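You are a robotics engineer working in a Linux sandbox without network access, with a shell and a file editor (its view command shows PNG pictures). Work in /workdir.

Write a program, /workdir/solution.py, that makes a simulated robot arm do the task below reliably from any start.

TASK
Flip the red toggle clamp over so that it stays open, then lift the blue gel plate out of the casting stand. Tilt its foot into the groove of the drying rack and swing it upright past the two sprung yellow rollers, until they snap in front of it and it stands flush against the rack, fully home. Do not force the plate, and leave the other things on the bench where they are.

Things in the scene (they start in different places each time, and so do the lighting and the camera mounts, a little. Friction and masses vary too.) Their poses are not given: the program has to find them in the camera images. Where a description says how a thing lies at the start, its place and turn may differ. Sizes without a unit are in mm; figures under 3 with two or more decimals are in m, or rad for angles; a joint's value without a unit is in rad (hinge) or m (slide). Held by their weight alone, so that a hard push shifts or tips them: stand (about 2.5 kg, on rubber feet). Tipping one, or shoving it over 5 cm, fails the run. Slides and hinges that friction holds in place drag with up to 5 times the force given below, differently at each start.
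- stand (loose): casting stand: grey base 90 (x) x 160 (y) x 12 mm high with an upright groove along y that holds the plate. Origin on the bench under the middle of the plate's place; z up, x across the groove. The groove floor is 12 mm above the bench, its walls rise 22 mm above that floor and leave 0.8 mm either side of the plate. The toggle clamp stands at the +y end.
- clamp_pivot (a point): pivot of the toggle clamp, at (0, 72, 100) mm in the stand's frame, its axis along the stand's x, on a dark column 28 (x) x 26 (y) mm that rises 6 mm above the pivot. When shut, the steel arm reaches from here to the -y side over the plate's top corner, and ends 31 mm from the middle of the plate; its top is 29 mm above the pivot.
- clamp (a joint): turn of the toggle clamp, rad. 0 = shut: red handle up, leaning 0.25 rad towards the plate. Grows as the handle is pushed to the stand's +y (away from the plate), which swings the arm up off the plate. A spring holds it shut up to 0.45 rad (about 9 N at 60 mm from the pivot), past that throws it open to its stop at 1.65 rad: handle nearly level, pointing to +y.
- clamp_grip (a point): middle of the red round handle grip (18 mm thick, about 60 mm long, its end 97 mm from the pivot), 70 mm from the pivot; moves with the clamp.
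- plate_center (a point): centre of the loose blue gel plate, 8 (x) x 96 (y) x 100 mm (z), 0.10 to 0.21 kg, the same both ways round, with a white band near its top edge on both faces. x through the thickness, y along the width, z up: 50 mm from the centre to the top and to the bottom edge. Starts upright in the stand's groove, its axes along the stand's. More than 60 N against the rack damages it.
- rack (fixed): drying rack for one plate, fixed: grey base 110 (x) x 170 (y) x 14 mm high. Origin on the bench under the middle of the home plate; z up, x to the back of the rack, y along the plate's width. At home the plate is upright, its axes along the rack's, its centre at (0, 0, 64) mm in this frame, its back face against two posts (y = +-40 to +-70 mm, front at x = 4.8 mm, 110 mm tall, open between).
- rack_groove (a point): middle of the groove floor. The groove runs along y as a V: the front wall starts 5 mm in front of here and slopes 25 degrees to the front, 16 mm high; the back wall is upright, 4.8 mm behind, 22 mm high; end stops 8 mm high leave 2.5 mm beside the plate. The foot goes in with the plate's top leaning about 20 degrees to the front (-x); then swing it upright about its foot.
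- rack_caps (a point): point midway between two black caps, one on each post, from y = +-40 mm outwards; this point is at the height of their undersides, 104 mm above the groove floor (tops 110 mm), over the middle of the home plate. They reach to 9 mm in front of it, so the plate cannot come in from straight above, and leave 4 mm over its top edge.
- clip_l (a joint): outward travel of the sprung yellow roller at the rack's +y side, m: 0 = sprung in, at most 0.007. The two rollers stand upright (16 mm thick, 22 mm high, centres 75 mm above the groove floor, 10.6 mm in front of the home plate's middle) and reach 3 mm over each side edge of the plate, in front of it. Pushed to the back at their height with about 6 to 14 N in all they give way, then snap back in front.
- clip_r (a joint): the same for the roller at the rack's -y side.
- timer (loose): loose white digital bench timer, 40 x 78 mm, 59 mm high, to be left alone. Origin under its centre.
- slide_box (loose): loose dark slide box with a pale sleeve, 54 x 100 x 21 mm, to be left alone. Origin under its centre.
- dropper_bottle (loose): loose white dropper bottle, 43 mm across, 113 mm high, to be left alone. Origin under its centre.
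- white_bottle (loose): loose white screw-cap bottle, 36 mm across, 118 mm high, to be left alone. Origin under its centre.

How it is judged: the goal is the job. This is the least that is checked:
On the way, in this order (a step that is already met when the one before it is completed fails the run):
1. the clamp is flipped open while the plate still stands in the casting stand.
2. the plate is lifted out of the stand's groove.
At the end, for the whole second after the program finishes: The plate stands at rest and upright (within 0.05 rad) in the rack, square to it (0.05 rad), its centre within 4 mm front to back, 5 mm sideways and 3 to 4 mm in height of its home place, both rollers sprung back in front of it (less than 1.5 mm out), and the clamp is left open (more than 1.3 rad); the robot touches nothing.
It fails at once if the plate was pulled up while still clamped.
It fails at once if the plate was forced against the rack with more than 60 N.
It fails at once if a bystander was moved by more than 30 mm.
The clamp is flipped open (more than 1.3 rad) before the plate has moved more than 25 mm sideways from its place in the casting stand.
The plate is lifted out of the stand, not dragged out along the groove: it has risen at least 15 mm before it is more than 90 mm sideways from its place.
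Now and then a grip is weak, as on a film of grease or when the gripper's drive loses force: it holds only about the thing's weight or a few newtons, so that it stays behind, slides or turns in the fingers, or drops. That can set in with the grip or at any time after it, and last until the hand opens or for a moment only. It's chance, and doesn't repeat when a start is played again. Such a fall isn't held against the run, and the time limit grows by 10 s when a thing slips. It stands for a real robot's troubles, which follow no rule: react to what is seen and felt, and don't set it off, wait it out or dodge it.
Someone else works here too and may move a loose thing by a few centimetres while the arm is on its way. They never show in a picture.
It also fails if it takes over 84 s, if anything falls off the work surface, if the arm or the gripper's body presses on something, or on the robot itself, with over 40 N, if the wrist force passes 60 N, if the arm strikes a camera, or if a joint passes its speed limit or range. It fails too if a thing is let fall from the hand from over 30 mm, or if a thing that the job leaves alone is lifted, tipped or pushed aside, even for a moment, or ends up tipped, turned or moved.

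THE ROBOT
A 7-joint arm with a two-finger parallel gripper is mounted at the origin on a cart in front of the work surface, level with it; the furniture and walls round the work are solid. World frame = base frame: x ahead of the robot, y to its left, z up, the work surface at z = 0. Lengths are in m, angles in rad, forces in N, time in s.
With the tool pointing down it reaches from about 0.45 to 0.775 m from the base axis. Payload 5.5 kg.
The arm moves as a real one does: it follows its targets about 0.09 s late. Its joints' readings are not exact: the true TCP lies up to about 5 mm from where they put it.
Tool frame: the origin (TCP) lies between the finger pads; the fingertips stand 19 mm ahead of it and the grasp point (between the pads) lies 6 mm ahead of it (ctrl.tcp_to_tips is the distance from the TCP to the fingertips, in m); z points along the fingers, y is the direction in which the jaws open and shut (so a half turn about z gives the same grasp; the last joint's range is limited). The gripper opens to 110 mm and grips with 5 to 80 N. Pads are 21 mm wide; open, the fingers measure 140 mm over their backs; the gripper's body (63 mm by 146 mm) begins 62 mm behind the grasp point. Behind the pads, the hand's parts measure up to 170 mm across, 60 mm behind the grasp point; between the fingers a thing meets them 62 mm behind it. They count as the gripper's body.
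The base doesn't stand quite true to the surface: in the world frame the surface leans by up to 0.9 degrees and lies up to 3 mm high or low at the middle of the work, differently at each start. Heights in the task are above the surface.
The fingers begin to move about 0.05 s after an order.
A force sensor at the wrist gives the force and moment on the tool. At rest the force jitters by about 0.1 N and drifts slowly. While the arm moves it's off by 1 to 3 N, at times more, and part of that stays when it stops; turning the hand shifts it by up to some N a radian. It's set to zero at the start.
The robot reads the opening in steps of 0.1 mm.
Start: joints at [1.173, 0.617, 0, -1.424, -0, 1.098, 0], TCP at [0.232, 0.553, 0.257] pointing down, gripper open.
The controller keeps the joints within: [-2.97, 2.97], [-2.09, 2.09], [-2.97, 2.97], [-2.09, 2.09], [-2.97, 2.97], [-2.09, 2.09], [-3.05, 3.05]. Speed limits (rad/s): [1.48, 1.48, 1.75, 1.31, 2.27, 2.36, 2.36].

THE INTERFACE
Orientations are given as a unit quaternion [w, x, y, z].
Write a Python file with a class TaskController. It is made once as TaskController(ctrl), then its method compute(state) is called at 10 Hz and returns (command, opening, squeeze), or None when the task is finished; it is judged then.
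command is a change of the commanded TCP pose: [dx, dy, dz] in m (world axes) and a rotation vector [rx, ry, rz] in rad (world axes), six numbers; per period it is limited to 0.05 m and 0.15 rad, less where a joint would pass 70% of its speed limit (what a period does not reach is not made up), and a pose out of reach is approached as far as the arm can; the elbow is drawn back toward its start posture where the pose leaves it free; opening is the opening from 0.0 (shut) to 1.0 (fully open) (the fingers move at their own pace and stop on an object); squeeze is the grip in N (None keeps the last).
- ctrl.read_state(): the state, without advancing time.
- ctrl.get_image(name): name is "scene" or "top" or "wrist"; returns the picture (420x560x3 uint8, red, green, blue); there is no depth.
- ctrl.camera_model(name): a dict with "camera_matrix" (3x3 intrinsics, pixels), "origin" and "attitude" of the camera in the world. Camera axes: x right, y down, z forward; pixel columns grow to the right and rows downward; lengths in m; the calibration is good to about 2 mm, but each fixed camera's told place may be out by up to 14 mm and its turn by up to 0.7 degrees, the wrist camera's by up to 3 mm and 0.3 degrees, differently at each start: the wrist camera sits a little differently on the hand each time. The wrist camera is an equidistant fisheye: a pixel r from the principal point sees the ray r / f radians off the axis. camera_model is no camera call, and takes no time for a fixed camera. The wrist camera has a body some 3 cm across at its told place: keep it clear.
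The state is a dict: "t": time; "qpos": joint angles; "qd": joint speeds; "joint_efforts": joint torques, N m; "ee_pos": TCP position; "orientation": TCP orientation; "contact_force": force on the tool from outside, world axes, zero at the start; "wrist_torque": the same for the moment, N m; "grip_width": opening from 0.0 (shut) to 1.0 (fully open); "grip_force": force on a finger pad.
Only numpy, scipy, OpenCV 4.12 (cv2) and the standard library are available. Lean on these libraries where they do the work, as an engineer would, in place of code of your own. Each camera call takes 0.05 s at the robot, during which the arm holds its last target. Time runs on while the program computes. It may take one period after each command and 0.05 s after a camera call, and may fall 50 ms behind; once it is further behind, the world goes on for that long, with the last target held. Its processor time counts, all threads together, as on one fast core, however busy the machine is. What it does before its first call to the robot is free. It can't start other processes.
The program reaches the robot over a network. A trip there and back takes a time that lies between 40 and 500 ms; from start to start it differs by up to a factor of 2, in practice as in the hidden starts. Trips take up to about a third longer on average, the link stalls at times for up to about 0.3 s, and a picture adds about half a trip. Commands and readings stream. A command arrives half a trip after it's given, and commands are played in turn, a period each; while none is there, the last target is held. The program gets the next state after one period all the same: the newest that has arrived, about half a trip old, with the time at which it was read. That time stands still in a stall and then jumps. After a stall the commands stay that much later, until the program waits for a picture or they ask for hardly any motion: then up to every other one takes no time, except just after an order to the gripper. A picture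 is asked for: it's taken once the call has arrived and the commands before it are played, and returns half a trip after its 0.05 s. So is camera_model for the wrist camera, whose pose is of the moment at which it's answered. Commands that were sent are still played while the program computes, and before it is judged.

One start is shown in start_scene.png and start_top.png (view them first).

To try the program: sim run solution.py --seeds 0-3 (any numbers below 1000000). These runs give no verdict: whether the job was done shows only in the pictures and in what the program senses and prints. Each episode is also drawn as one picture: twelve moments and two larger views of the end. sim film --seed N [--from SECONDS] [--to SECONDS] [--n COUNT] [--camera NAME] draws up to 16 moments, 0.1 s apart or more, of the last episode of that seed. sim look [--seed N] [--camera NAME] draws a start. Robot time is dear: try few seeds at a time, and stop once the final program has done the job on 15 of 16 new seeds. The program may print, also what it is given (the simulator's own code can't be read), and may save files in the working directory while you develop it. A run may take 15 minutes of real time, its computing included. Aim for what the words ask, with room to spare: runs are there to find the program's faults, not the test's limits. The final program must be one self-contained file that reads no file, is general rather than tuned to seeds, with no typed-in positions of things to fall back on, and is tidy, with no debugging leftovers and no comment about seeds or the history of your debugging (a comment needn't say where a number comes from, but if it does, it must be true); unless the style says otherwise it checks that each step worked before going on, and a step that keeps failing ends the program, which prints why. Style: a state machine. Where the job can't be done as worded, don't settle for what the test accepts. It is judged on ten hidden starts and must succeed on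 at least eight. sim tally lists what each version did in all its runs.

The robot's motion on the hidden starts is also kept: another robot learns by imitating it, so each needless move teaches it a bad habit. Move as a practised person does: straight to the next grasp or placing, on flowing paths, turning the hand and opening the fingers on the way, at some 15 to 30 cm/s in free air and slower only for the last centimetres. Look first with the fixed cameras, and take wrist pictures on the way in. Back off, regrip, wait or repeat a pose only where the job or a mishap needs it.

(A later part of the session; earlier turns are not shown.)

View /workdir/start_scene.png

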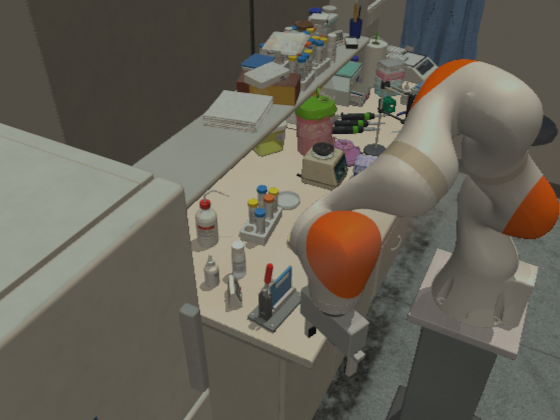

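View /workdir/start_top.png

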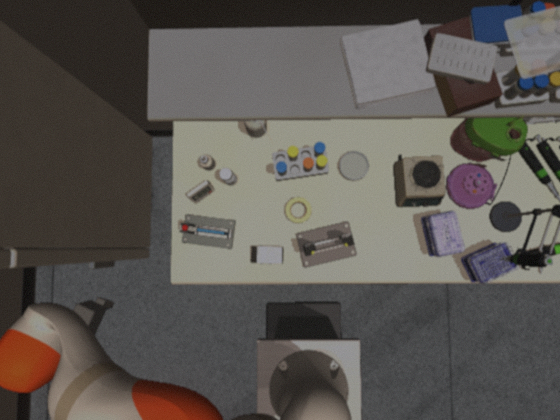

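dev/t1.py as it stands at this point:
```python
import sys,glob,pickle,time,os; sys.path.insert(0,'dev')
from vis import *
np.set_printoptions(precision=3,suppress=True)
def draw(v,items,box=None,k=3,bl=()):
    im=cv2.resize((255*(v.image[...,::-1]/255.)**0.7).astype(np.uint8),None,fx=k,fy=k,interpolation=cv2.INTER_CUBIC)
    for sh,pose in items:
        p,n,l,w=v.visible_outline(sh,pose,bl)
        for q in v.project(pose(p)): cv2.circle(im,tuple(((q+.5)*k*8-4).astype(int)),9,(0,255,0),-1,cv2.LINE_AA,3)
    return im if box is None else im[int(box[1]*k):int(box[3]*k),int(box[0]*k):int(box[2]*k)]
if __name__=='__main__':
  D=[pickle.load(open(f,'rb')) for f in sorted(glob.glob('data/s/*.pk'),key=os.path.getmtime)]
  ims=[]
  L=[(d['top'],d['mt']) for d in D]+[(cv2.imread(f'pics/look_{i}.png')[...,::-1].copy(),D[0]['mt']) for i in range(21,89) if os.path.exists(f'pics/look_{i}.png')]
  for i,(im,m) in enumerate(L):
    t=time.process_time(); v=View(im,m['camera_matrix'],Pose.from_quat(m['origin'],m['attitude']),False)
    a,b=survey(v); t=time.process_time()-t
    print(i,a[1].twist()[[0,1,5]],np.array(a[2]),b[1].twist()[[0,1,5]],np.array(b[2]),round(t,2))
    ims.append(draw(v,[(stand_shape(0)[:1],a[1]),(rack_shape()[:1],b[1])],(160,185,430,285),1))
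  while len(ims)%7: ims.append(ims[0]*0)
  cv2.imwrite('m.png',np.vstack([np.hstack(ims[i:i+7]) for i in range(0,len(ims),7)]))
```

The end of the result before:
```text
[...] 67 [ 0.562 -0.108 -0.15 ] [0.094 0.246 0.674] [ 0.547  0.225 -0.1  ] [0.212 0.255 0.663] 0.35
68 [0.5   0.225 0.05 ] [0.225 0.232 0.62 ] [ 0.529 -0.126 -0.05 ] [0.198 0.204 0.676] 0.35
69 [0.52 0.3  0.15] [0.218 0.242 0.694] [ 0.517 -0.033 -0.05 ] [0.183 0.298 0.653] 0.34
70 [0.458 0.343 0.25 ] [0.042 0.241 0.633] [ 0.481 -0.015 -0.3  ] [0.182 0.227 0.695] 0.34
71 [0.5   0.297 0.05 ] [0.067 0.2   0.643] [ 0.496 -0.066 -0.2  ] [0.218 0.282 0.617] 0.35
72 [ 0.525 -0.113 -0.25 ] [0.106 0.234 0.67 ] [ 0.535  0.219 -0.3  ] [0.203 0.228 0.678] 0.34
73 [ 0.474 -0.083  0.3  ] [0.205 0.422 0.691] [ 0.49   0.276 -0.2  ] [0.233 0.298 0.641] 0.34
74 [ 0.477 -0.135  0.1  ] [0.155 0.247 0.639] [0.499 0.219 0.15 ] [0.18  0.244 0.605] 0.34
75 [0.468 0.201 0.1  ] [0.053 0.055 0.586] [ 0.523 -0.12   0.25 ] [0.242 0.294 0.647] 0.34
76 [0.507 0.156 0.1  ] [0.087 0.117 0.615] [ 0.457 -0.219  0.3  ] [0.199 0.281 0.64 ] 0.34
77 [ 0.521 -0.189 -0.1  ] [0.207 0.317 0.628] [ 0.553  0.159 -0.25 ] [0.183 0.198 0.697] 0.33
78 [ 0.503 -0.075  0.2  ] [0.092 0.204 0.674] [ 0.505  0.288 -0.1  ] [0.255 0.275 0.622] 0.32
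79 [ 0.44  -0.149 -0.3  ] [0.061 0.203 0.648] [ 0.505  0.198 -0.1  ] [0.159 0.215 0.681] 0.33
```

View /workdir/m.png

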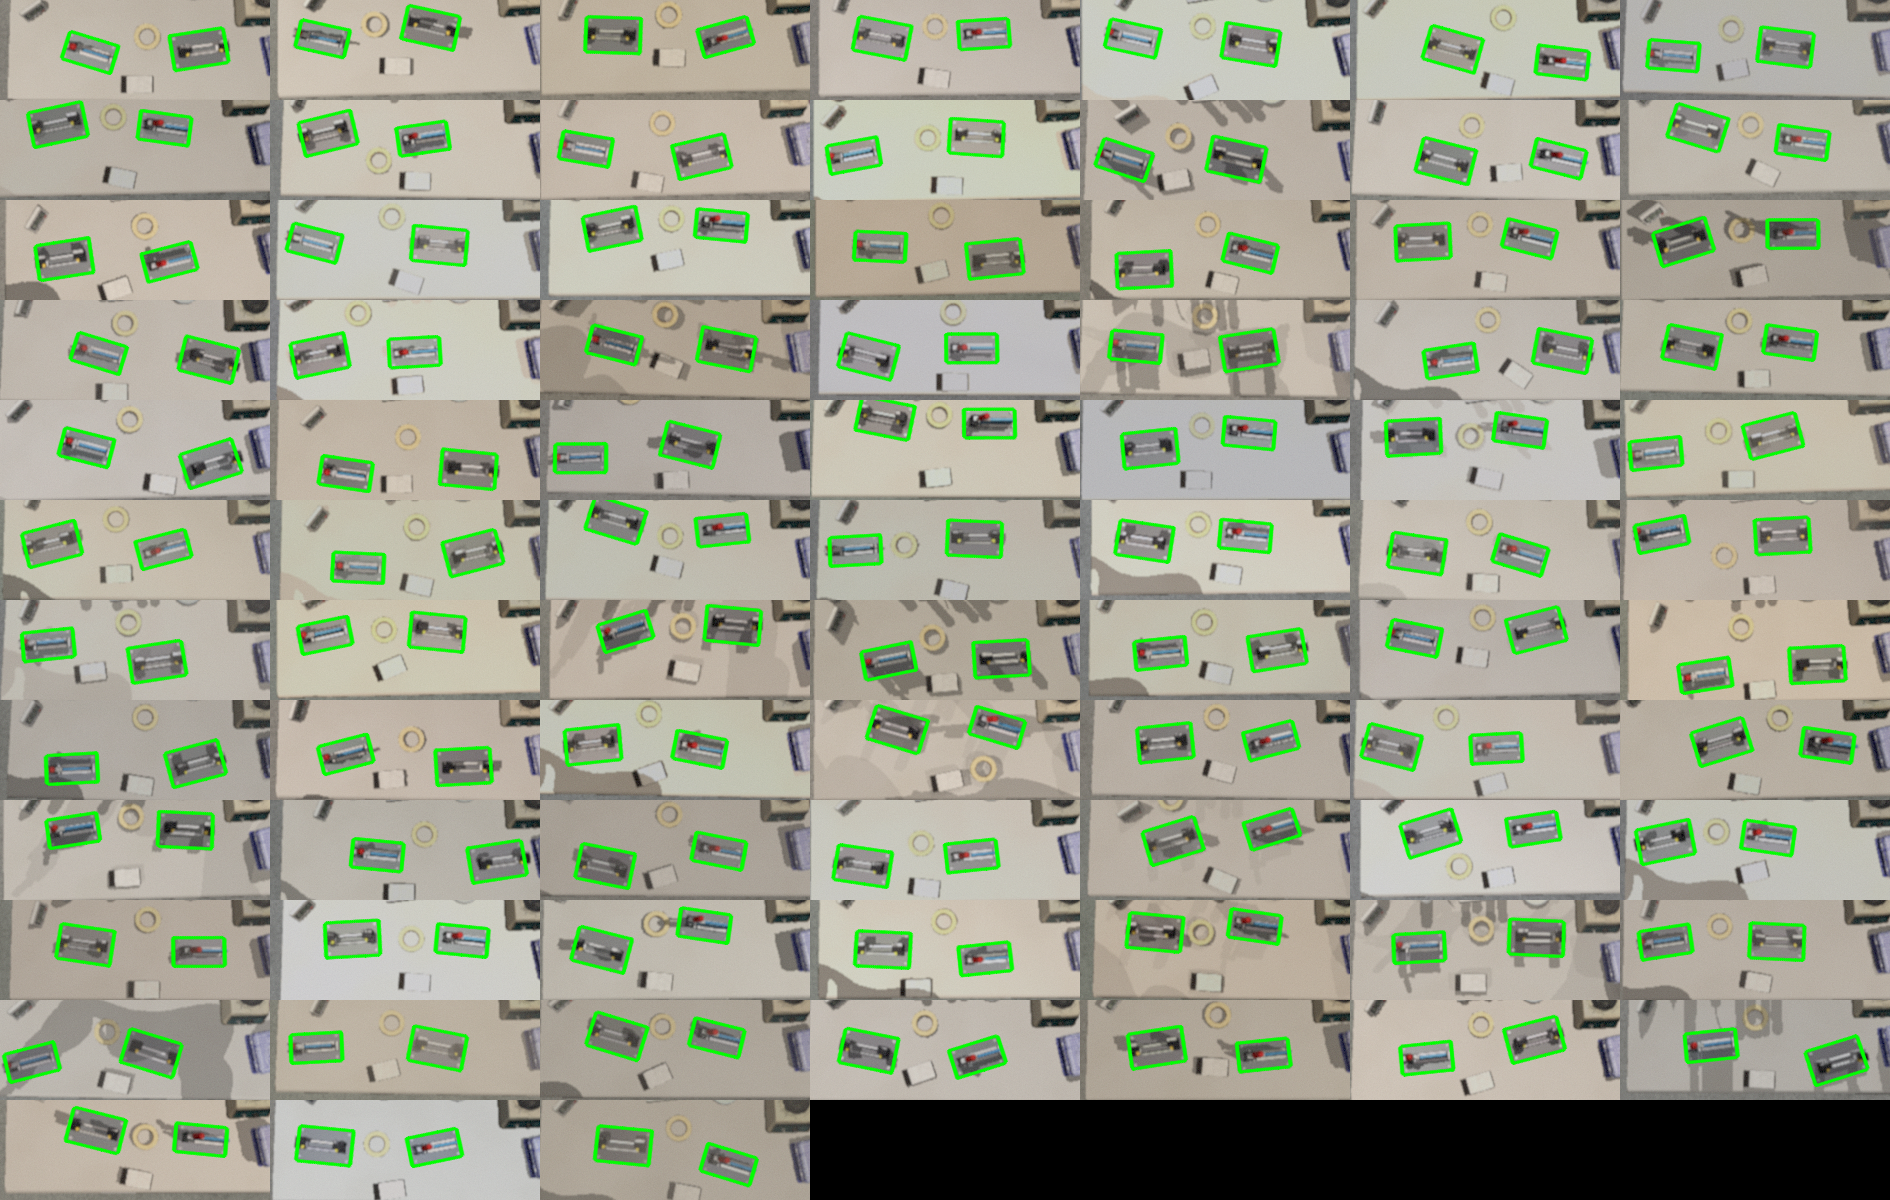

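```bash
cd /workdir; python3 dev/t1.py | tr -d '[]' > data/layouts.txt; cat > dev/t2.py <<'E'
import sys; sys.path.insert(0,'dev')
from t1 import *
L=np.loadtxt('data/layouts.txt')
def dist(r,th,p):
    d=min(25,60*np.cos(p)-33*abs(np.sin(p))-18)
    w=(shift(r[0]*1e3,r[1]*1e3,14)@turn(z=r[2])@turn(y=-th)@shift(z=100-d)@turn(x=-p)@shift(z=271)).p
    return np.linalg.norm(w-[0,0,.36])
out=[]
for r in L[:,7:10]:
    for th in range(20,5,-1):
        ok=[p for p in sorted(range(-35,36),key=abs) if dist(r,np.radians(th),np.radians(p))>.415]
        if ok: break
    out.append((th,ok[0]))
print([o for o in out if o[1]], len([o for o in out if o[1]]))
# fine fits
shots,log=pickle.load(open('data/p1.pk','rb')); S={s[0]:s for s in shots}
ims=[]
for n in 'abcdefg':
    _,im,m,a,b=S[n]; tool=Pose.from_quat(b['ee_pos'],b['orientation']); cam=Pose.from_quat(m['origin'],m['attitude']); gap=b['grip_width']*110
    t=time.process_time()
    v=View(im,m['camera_matrix'],cam,True)
    tp,f=v.fit(pad_shape(gap),tool,np.array([3e-3]*3+[1e-4]*3),reaches=(10,6,3,2))
    print(n,'pads',(tool.inv()@tp).p*1e3,f,time.process_time()-t)
    if n=='a': corr=(tool.inv()@tp).inv()
    v.camera=tool@corr@tool.inv()@cam
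    sh,g=(stand_shape(0)+plate_shape(shift(z=62)),(0.479,0.16,0)) if n in 'abc' else (rack_shape(),(0.493,-0.165,0))
    t=time.process_time()
    c=v.search_base(sh,g,(.06,.06),np.arange(-.4,.41,.05),2e-3); t1=time.process_time()-t
    bl=hand_shape(gap,tool)
    p,f=v.fit(sh,c[0][1],np.array([5e-3,5e-3,5e-3,.01,.01,.05]),bl,reaches=(8,5,3,2,2))
    print('   ',np.array([x[0] for x in c[:3]]),c[0][1].twist()*1e3,p.twist()*1e3,f,t1,time.process_time()-t-t1)
    u=v.project(p.p); x0=int(np.clip(u[0]-105,0,350)); y0=int(np.clip(u[1]-110,0,180))
    ims.append(draw(v,[(sh,p)],(x0,y0,x0+210,y0+240),3,bl))
    if n=='a': pads=cv2.resize(draw(v,[(pad_shape(gap),tool)],(110,180,420,420),3),(630,720))
ims+= [pads,pads*0]
cv2.imwrite('m.png',np.vstack([np.hstack(ims[i:i+3]) for i in range(0,9,3)]))
E
python3 dev/t2.py
```

View /workdir/m.png

```text
[(20, 24), (20, 5), (20, -30), (20, -25), (20, -9), (18, 35), (20, 7), (20, -21), (20, -17), (20, 5), (20, -19), (20, -21), (20, -14), (20, -1), (20, -2), (20, -28), (20, 12), (20, -6), (20, -31), (20, -16), (20, -1), (20, -17), (20, -10), (20, -21), (20, -18), (20, 20), (20, 24)] 27
a pads [ 1.926 -0.588 -1.992] 0.9833333333333333 0.015385611999999993
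    [0.359 0.273 0.269] [ 472.547  166.56     0.       0.       0.    -250.   ] [ 474.848  164.444    1.539    5.669   -2.954 -260.492] 0.7271325796505652 0.029539223000000003 0.019837805000000097
b pads [ 1.855 -0.774 -2.008] 0.5294117647058824 0.013553760000000192
    [0.485 0.28  0.254] [ 472.547  162.56     0.       0.       0.    -250.   ] [ 472.795  162.845    4.921    8.581    1.243 -268.309] 0.8340649692712906 0.029686863000000008 0.020102435999999946
c pads [ 1.935 -0.582 -1.974] 0.9833333333333333 0.011031607999999915
    [0.393 0.297 0.258] [ 472.547  162.56     0.       0.       0.    -250.   ] [ 472.373  162.466   -1.168    3.637   12.091 -258.188] 0.7204884667571235 0.028663511999999836 0.023295158000000038
d pads [ 1.936 -0.594 -1.986] 0.9666666666666667 0.010302988000000068
    [0.562 0.41  0.325] [ 491. -161.    0.    0.    0.  150.] [ 491.385 -163.546    2.442   -4.583   -2.755  160.141] 0.720620842572062 0.03252397499999993 0.022217447000000057
e pads [ 1.928 -0.591 -1.977] 0.9833333333333333 0.010897688000000016
    [0.485 0.317 0.299] [ 491. -163.    0.    0.    0.  150.] [ 490.956 -163.818    2.078   -5.023   -1.272  159.295] 0.6351351351351351 0.03315357599999991 0.022123896999999948
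f pads [ 2.537 -0.542 -1.187] 1.0 0.010974547999999862
    [0.39  0.291 0.23 ] [ 493. -163.    0.    0.    0.  150.] [ 490.718 -164.115    1.652    5.316    0.951  167.449] 0.6923076923076923 0.03235603399999998 0.02175739700000001
g pads [ 1.857 -0.514 -2.114] 1.0 0.010840018999999979
    [0.371 0.36  0.335] [ 487. -145.    0.    0.    0.  150.] [ 487.311 -148.754    1.762    0.033   -6.872  155.715] 0.29301075268817206 0.03256906500000012 0.023064567999999896
```

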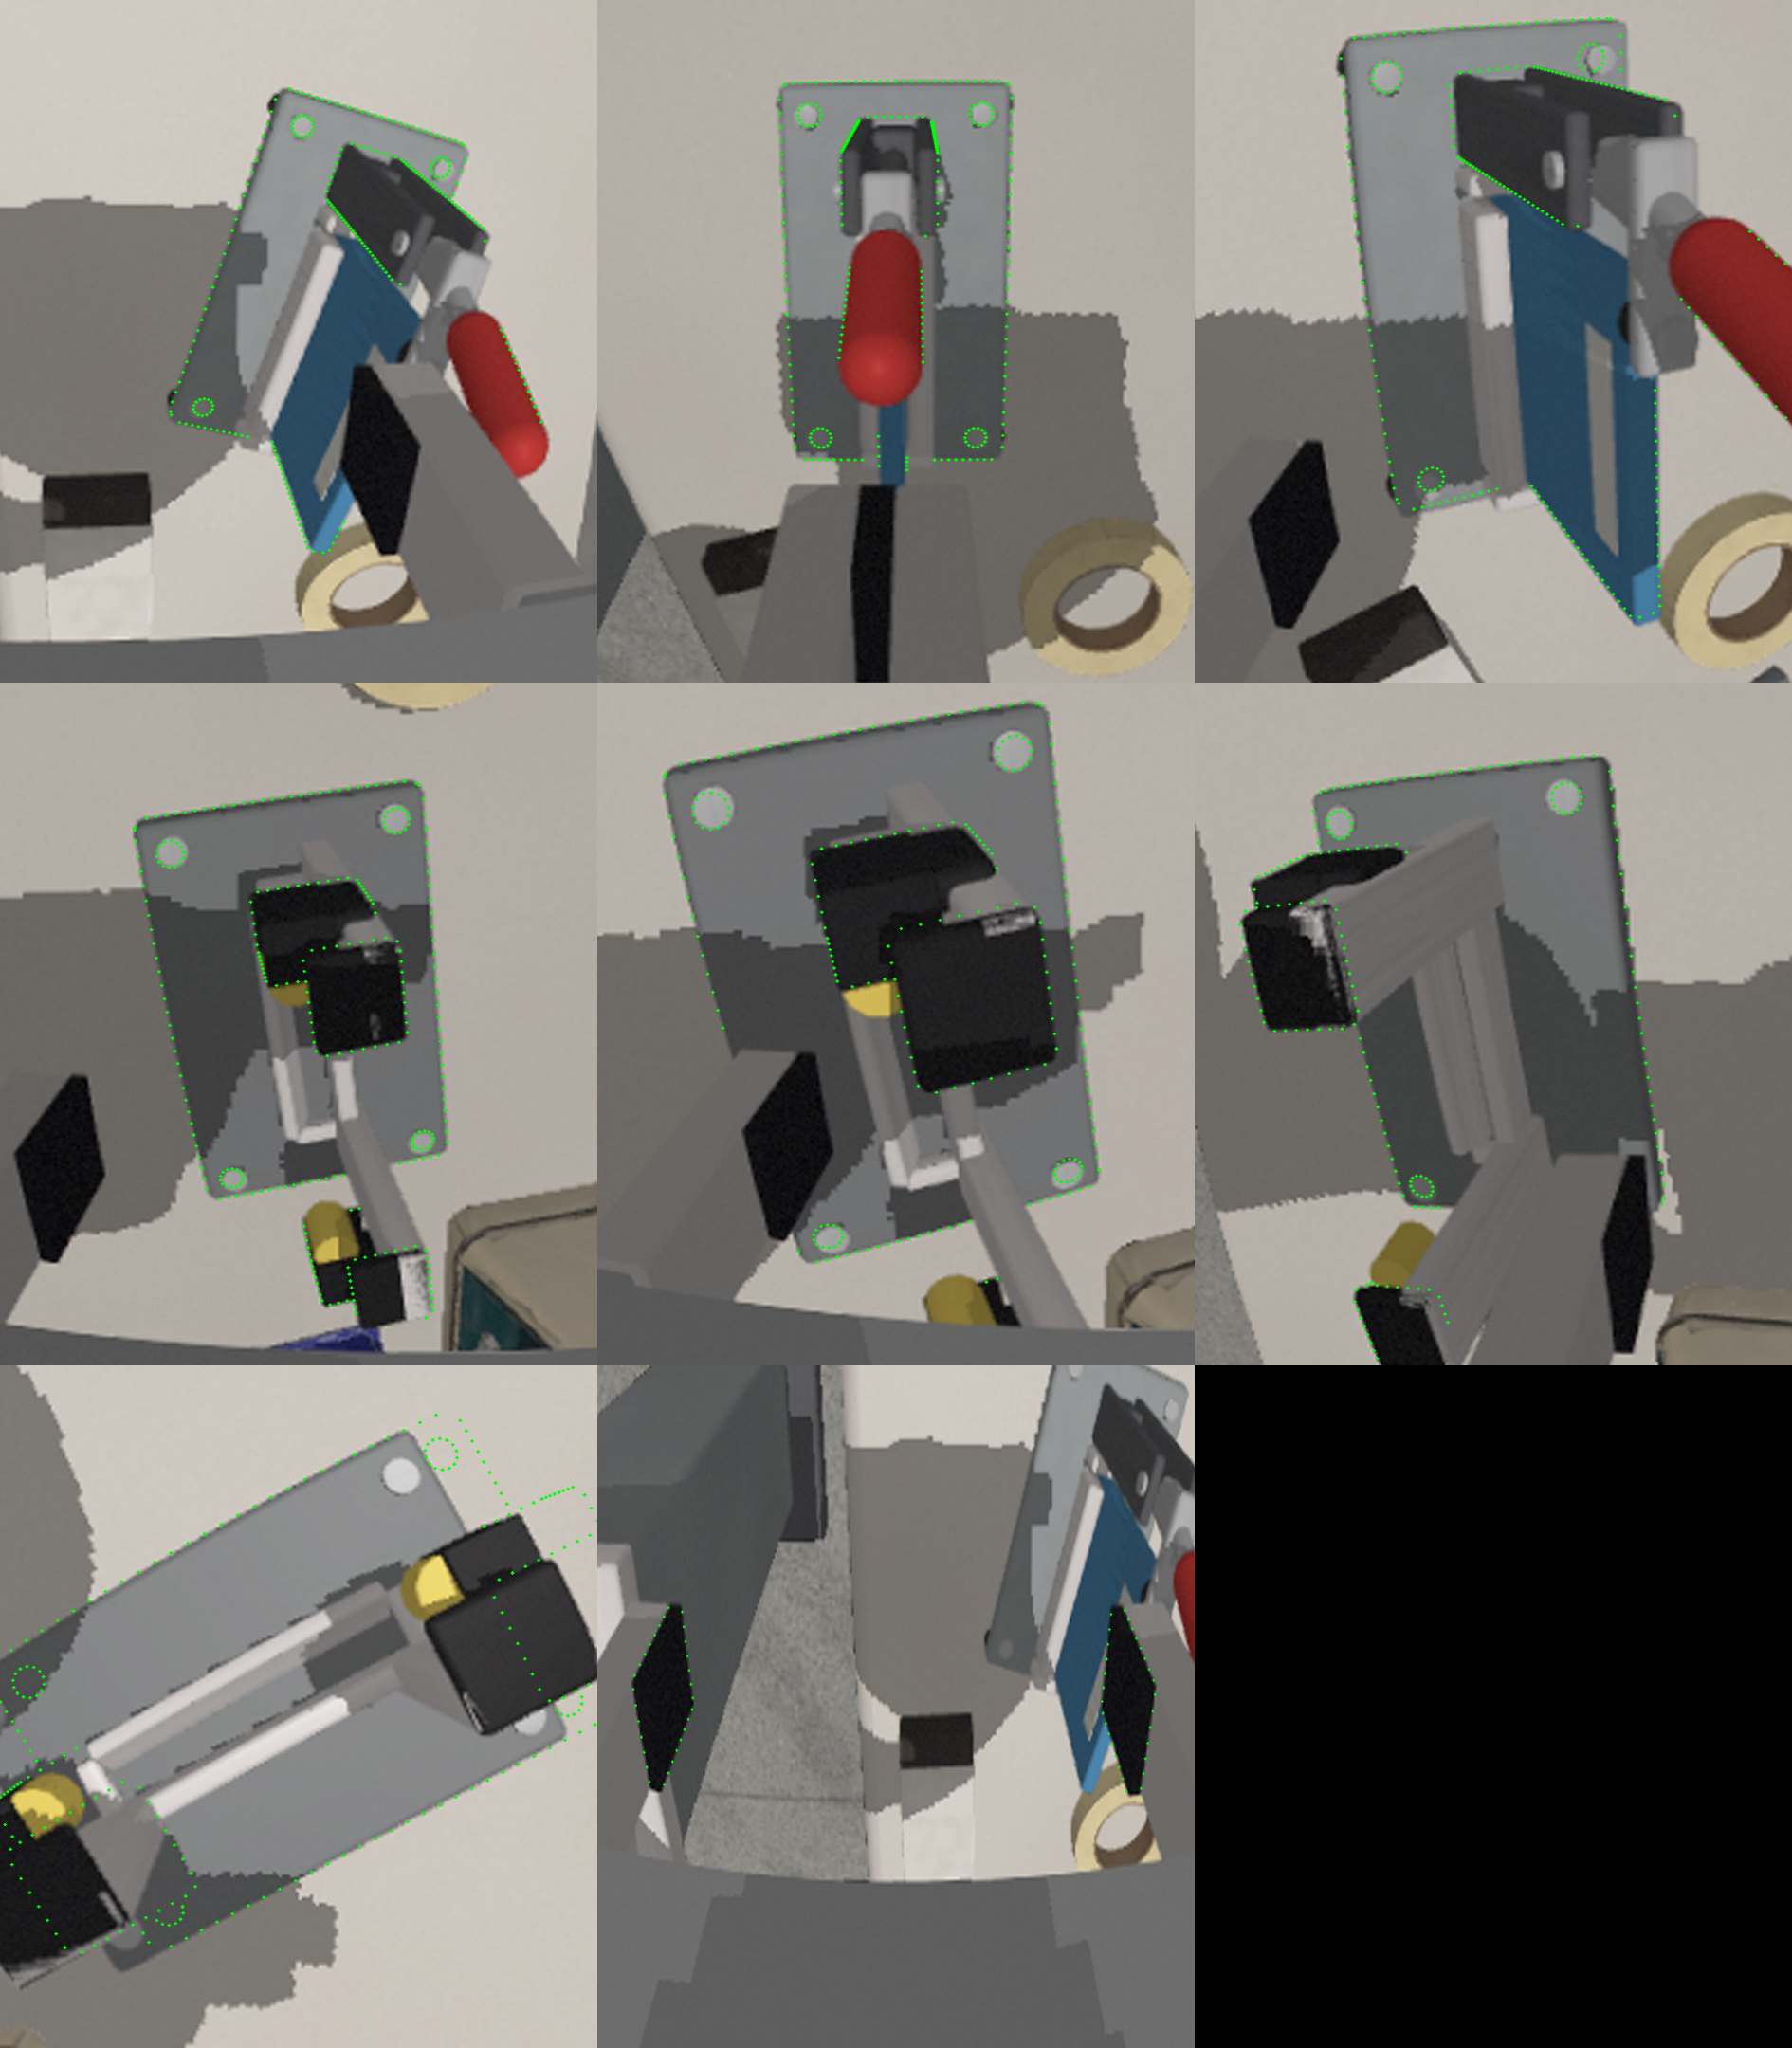

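```bash
cd /workdir; cat > dev/bundle.py <<'E'
import sys; sys.path.insert(0,'dev')
from t1 import *
def base(w,l,h,my,P):
    x,y=w/2,l/2
    return [Box((-x,x),(my-y,my+y),(P['z0'],h),'dark',P['br'],.5)]+[Screw(sx*P['sx'],my+sy*P['sy'],h+P['sz'],P['sr']) for sx in(-1,1) for sy in (-1,1)]
def stand(P,ang=0):
    return base(90,160,12,P['my'],P)+[Box((-14,14),(59,85),(12,106),'dark',P['cr'],.7),Box((-12,12),(-52,52),(12,34)),Box((-7,7),(-41,9),(0,29),frame=clamp_frame(ang)),Box((-9,9),(-9,9),(37,97),'red',9,frame=handle_frame(ang)@shift(y=P['hy']))]+plate_shape(shift(z=62))
def rack(P):
    parts=base(110,170,14,0,P)+[Box((-19,12),(-54,54),(14,36))]
    for s in(-1,1):
        parts+=[Box((4.8,16.8),(40*s,70*s),(14,123)),Box((-9,P['cb']),(40*s,P['co']*s),(118,124),'dark',P['cr']),Box((P['hf'],P['hb']),(P['hi']*s,P['ho']*s),(P['hl'],P['ht']),'dark',1,.5),Box((-18.6,-2.6),(45*s,61*s),(78,100))]
    return parts
def bundle(items,mk,P0,sig):
    keys=list(P0); p0=np.array([P0[k] for k in keys],float); sg=np.array([sig.get(k,2.) for k in keys]); n=len(keys)
    sp=np.array([5e-3,5e-3,5e-3,.01,.01,.05]); x=np.zeros(n+6*len(items))
    def allpts(sh,eye):
        o=[p.outline(eye) for p in sh if p.look]; return np.vstack([a[0] for a in o])
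    for reach in (4,3,2,2,2):
        P=dict(zip(keys,p0+sg*x[:n])); A=[];B=[]
        for i,(v,g,bl) in enumerate(items):
            pose=g@Pose.from_twist(x[n+6*i:n+6*i+6]*sp); sh=mk(P)
            pts,nr,looks,w=v.visible_outline(sh,pose,bl); eye=pose.inv()(v.camera.p)
            ap=allpts(sh,eye); idx=np.array([np.argmin(np.abs(ap-q).sum(1)) for q in pts])
            px=v.project(pose(pts)); al=np.cross(nr,np.where((looks=='bright')[:,None],[0,0,1.],unit(pts-eye)))
            t=unit(v.project(pose(pts+1e-4*al))-px); ac=t[:,::-1]*[1,-1]; ac*=np.sign(np.sum(ac*(v.project(pose(pts+1e-4*nr))-px),1))[:,None]
            off,cl=v.find_edges(looks,px,ac,reach); W=np.sqrt(w*cl/(1+(off/(reach/4))**2))
            J=np.zeros((len(pts),len(x)))
            for k in range(n):
                for e in (1e-3,-1e-3):
                    Q=dict(P);Q[keys[k]]+=e*sg[k]; a2=allpts(mk(Q),eye)
                    if len(a2)==len(ap): J[:,k]=np.sum((v.project(pose(a2[idx]))-px)*ac,1)/e; break
            for k in range(6):
                y=x[n+6*i:n+6*i+6].copy(); y[k]+=1e-3; J[:,n+6*i+k]=np.sum((v.project((g@Pose.from_twist(y*sp))(pts))-px)*ac,1)/1e-3
            A.append(J*W[:,None]*2);B.append(off*W*2)
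        A=np.vstack(A+[np.eye(len(x))]);B=np.concatenate(B+[-x]); x+=np.linalg.lstsq(A,B,rcond=None)[0]
    sd=np.sqrt(np.diag(np.linalg.inv(A.T@A)))[:n]*sg
    print({k:(round(float(a),2),round(float(b),2)) for k,a,b in zip(keys,p0+sg*x[:n],sd)})
    for i,(v,g,bl) in enumerate(items): print((g@Pose.from_twist(x[n+6*i:n+6*i+6]*sp)).twist()*1e3)
PS=dict(z0=0,br=3,sx=34,sy=68,sz=.7,sr=4.5,my=18,cr=2,hy=0); PR=dict(z0=0,br=3,sx=43,sy=73,sz=.7,sr=5.5,cb=16.8,co=70,cr=1,hf=-18.6,hb=15,hi=54,ho=74,hl=75,ht=103)
if __name__=='__main__':
    for f in sorted(glob.glob('data/s/*.pk'),key=os.path.getmtime):
        d=pickle.load(open(f,'rb')); m=d['mw']; tool=Pose.from_quat(d['st']['ee_pos'],d['st']['orientation']); cam=Pose.from_quat(m['origin'],m['attitude'])
        v=View(d['wrist'],m['camera_matrix'],cam,True)
        tp,q=v.fit(pad_shape(110),tool,np.array([3e-3]*3+[1e-4]*3),reaches=(10,6,3,2))
        print((tool.inv()@tp).p*1e3,round(q,2),(tool.inv()@cam).p*1e3,m['camera_matrix'][[0,0,1],[0,2,2]])
    shots,log=pickle.load(open('data/p1.pk','rb')); S={s[0]:s for s in shots}; I={}
    for n in 'abcdefg':
        _,im,m,a,b=S[n]; tool=Pose.from_quat(b['ee_pos'],b['orientation']); cam=Pose.from_quat(m['origin'],m['attitude']); gap=b['grip_width']*110
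        v=View(im,m['camera_matrix'],tool@shift(-1.93,.59,1.98)@tool.inv()@cam,True)
        I[n]=(v,shift(473,162.5,2)@turn(z=-.263) if n in 'abc' else shift(491,-163.7,2)@turn(z=.162),hand_shape(gap,tool))
    bundle([I[n] for n in 'abc'],stand,PS,{}); bundle([I[n] for n in 'defg'],rack,PR,{})
E
python3 dev/bundle.py
```

```text
[ 1.952 -0.571 -1.981] 0.97 [ -81.197   -6.912 -119.028] [325.192 276.823 211.246]
[ 2.604  0.034 -0.613] 0.97 [ -81.198   -6.922 -119.037] [325.192 276.823 211.246]
[ 1.551  2.381 -1.614] 0.97 [ -81.2     -6.914 -119.036] [325.192 276.823 211.246]
[ 0.186  0.341 -2.275] 1.0 [ -81.198   -6.914 -119.033] [325.192 276.823 211.246]
[-0.05   0.281  1.282] 0.97 [ -81.198   -6.916 -119.032] [325.192 276.823 211.246]
[-1.682 -0.286  0.406] 0.98 [ -81.199   -6.918 -119.035] [325.192 276.823 211.246]
[ 0.392 -0.537 -3.249] 0.98 [ -81.2     -6.909 -119.031] [325.192 276.823 211.246]
[ 0.494  1.182 -1.708] 0.98 [ -81.201   -6.911 -119.039] [325.192 276.823 211.246]
[ 0.309 -0.835 -1.78 ] 1.0 [ -81.198   -6.923 -119.028] [325.192 276.823 211.246]
[2.224 2.268 0.28 ] 0.98 [ -81.197   -6.914 -119.035] [325.192 276.823 211.246]
[ 1.072  1.502 -1.609] 0.97 [ -81.197   -6.912 -119.033] [325.192 276.823 211.246]
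[ 2.788 -0.457 -0.143] 0.97 [ -81.203   -6.918 -119.042] [325.192 276.823 211.246]
{'z0': (-0.96, 0.98), 'br': (-1.44, 0.45), 'sx': (34.54, 0.07), 'sy': (68.6, 0.1), 'sz': (3.35, 0.35), 'sr': (4.44, 0.05), 'my': (17.94, 0.14), 'cr': (1.26, 0.17), 'hy': (-0.25, 0.2)}
[ 476.104  163.046   -2.833    8.038    4.368 -262.439]
[ 472.385  162.105   -0.87    10.001    1.5   -267.496]
[ 472.688  161.89    -1.359    2.605   11.069 -265.536]
{'z0': (-0.2, 0.68), 'br': (3.09, 0.36), 'sx': (42.03, 0.07), 'sy': (73.96, 0.1), 'sz': (1.89, 0.23), 'sr': (5.56, 0.03), 'cb': (16.96, 0.13), 'co': (69.76, 0.19), 'cr': (2.03, 0.23), 'hf': (-18.81, 0.08), 'hb': (14.25, 0.16), 'hi': (54.19, 0.29), 'ho': (73.62, 0.17), 'hl': (73.79, 0.47), 'ht': (104.38, 0.39)}
[ 491.463 -163.479    2.019   -0.803   -2.227  160.809]
[ 490.969 -163.715    2.245   -2.898   -1.23   159.324]
[ 490.74  -164.093    1.682    6.709   -1.492  162.915]
[ 489.874 -163.918    1.467    3.996   -3.513  162.685]
```

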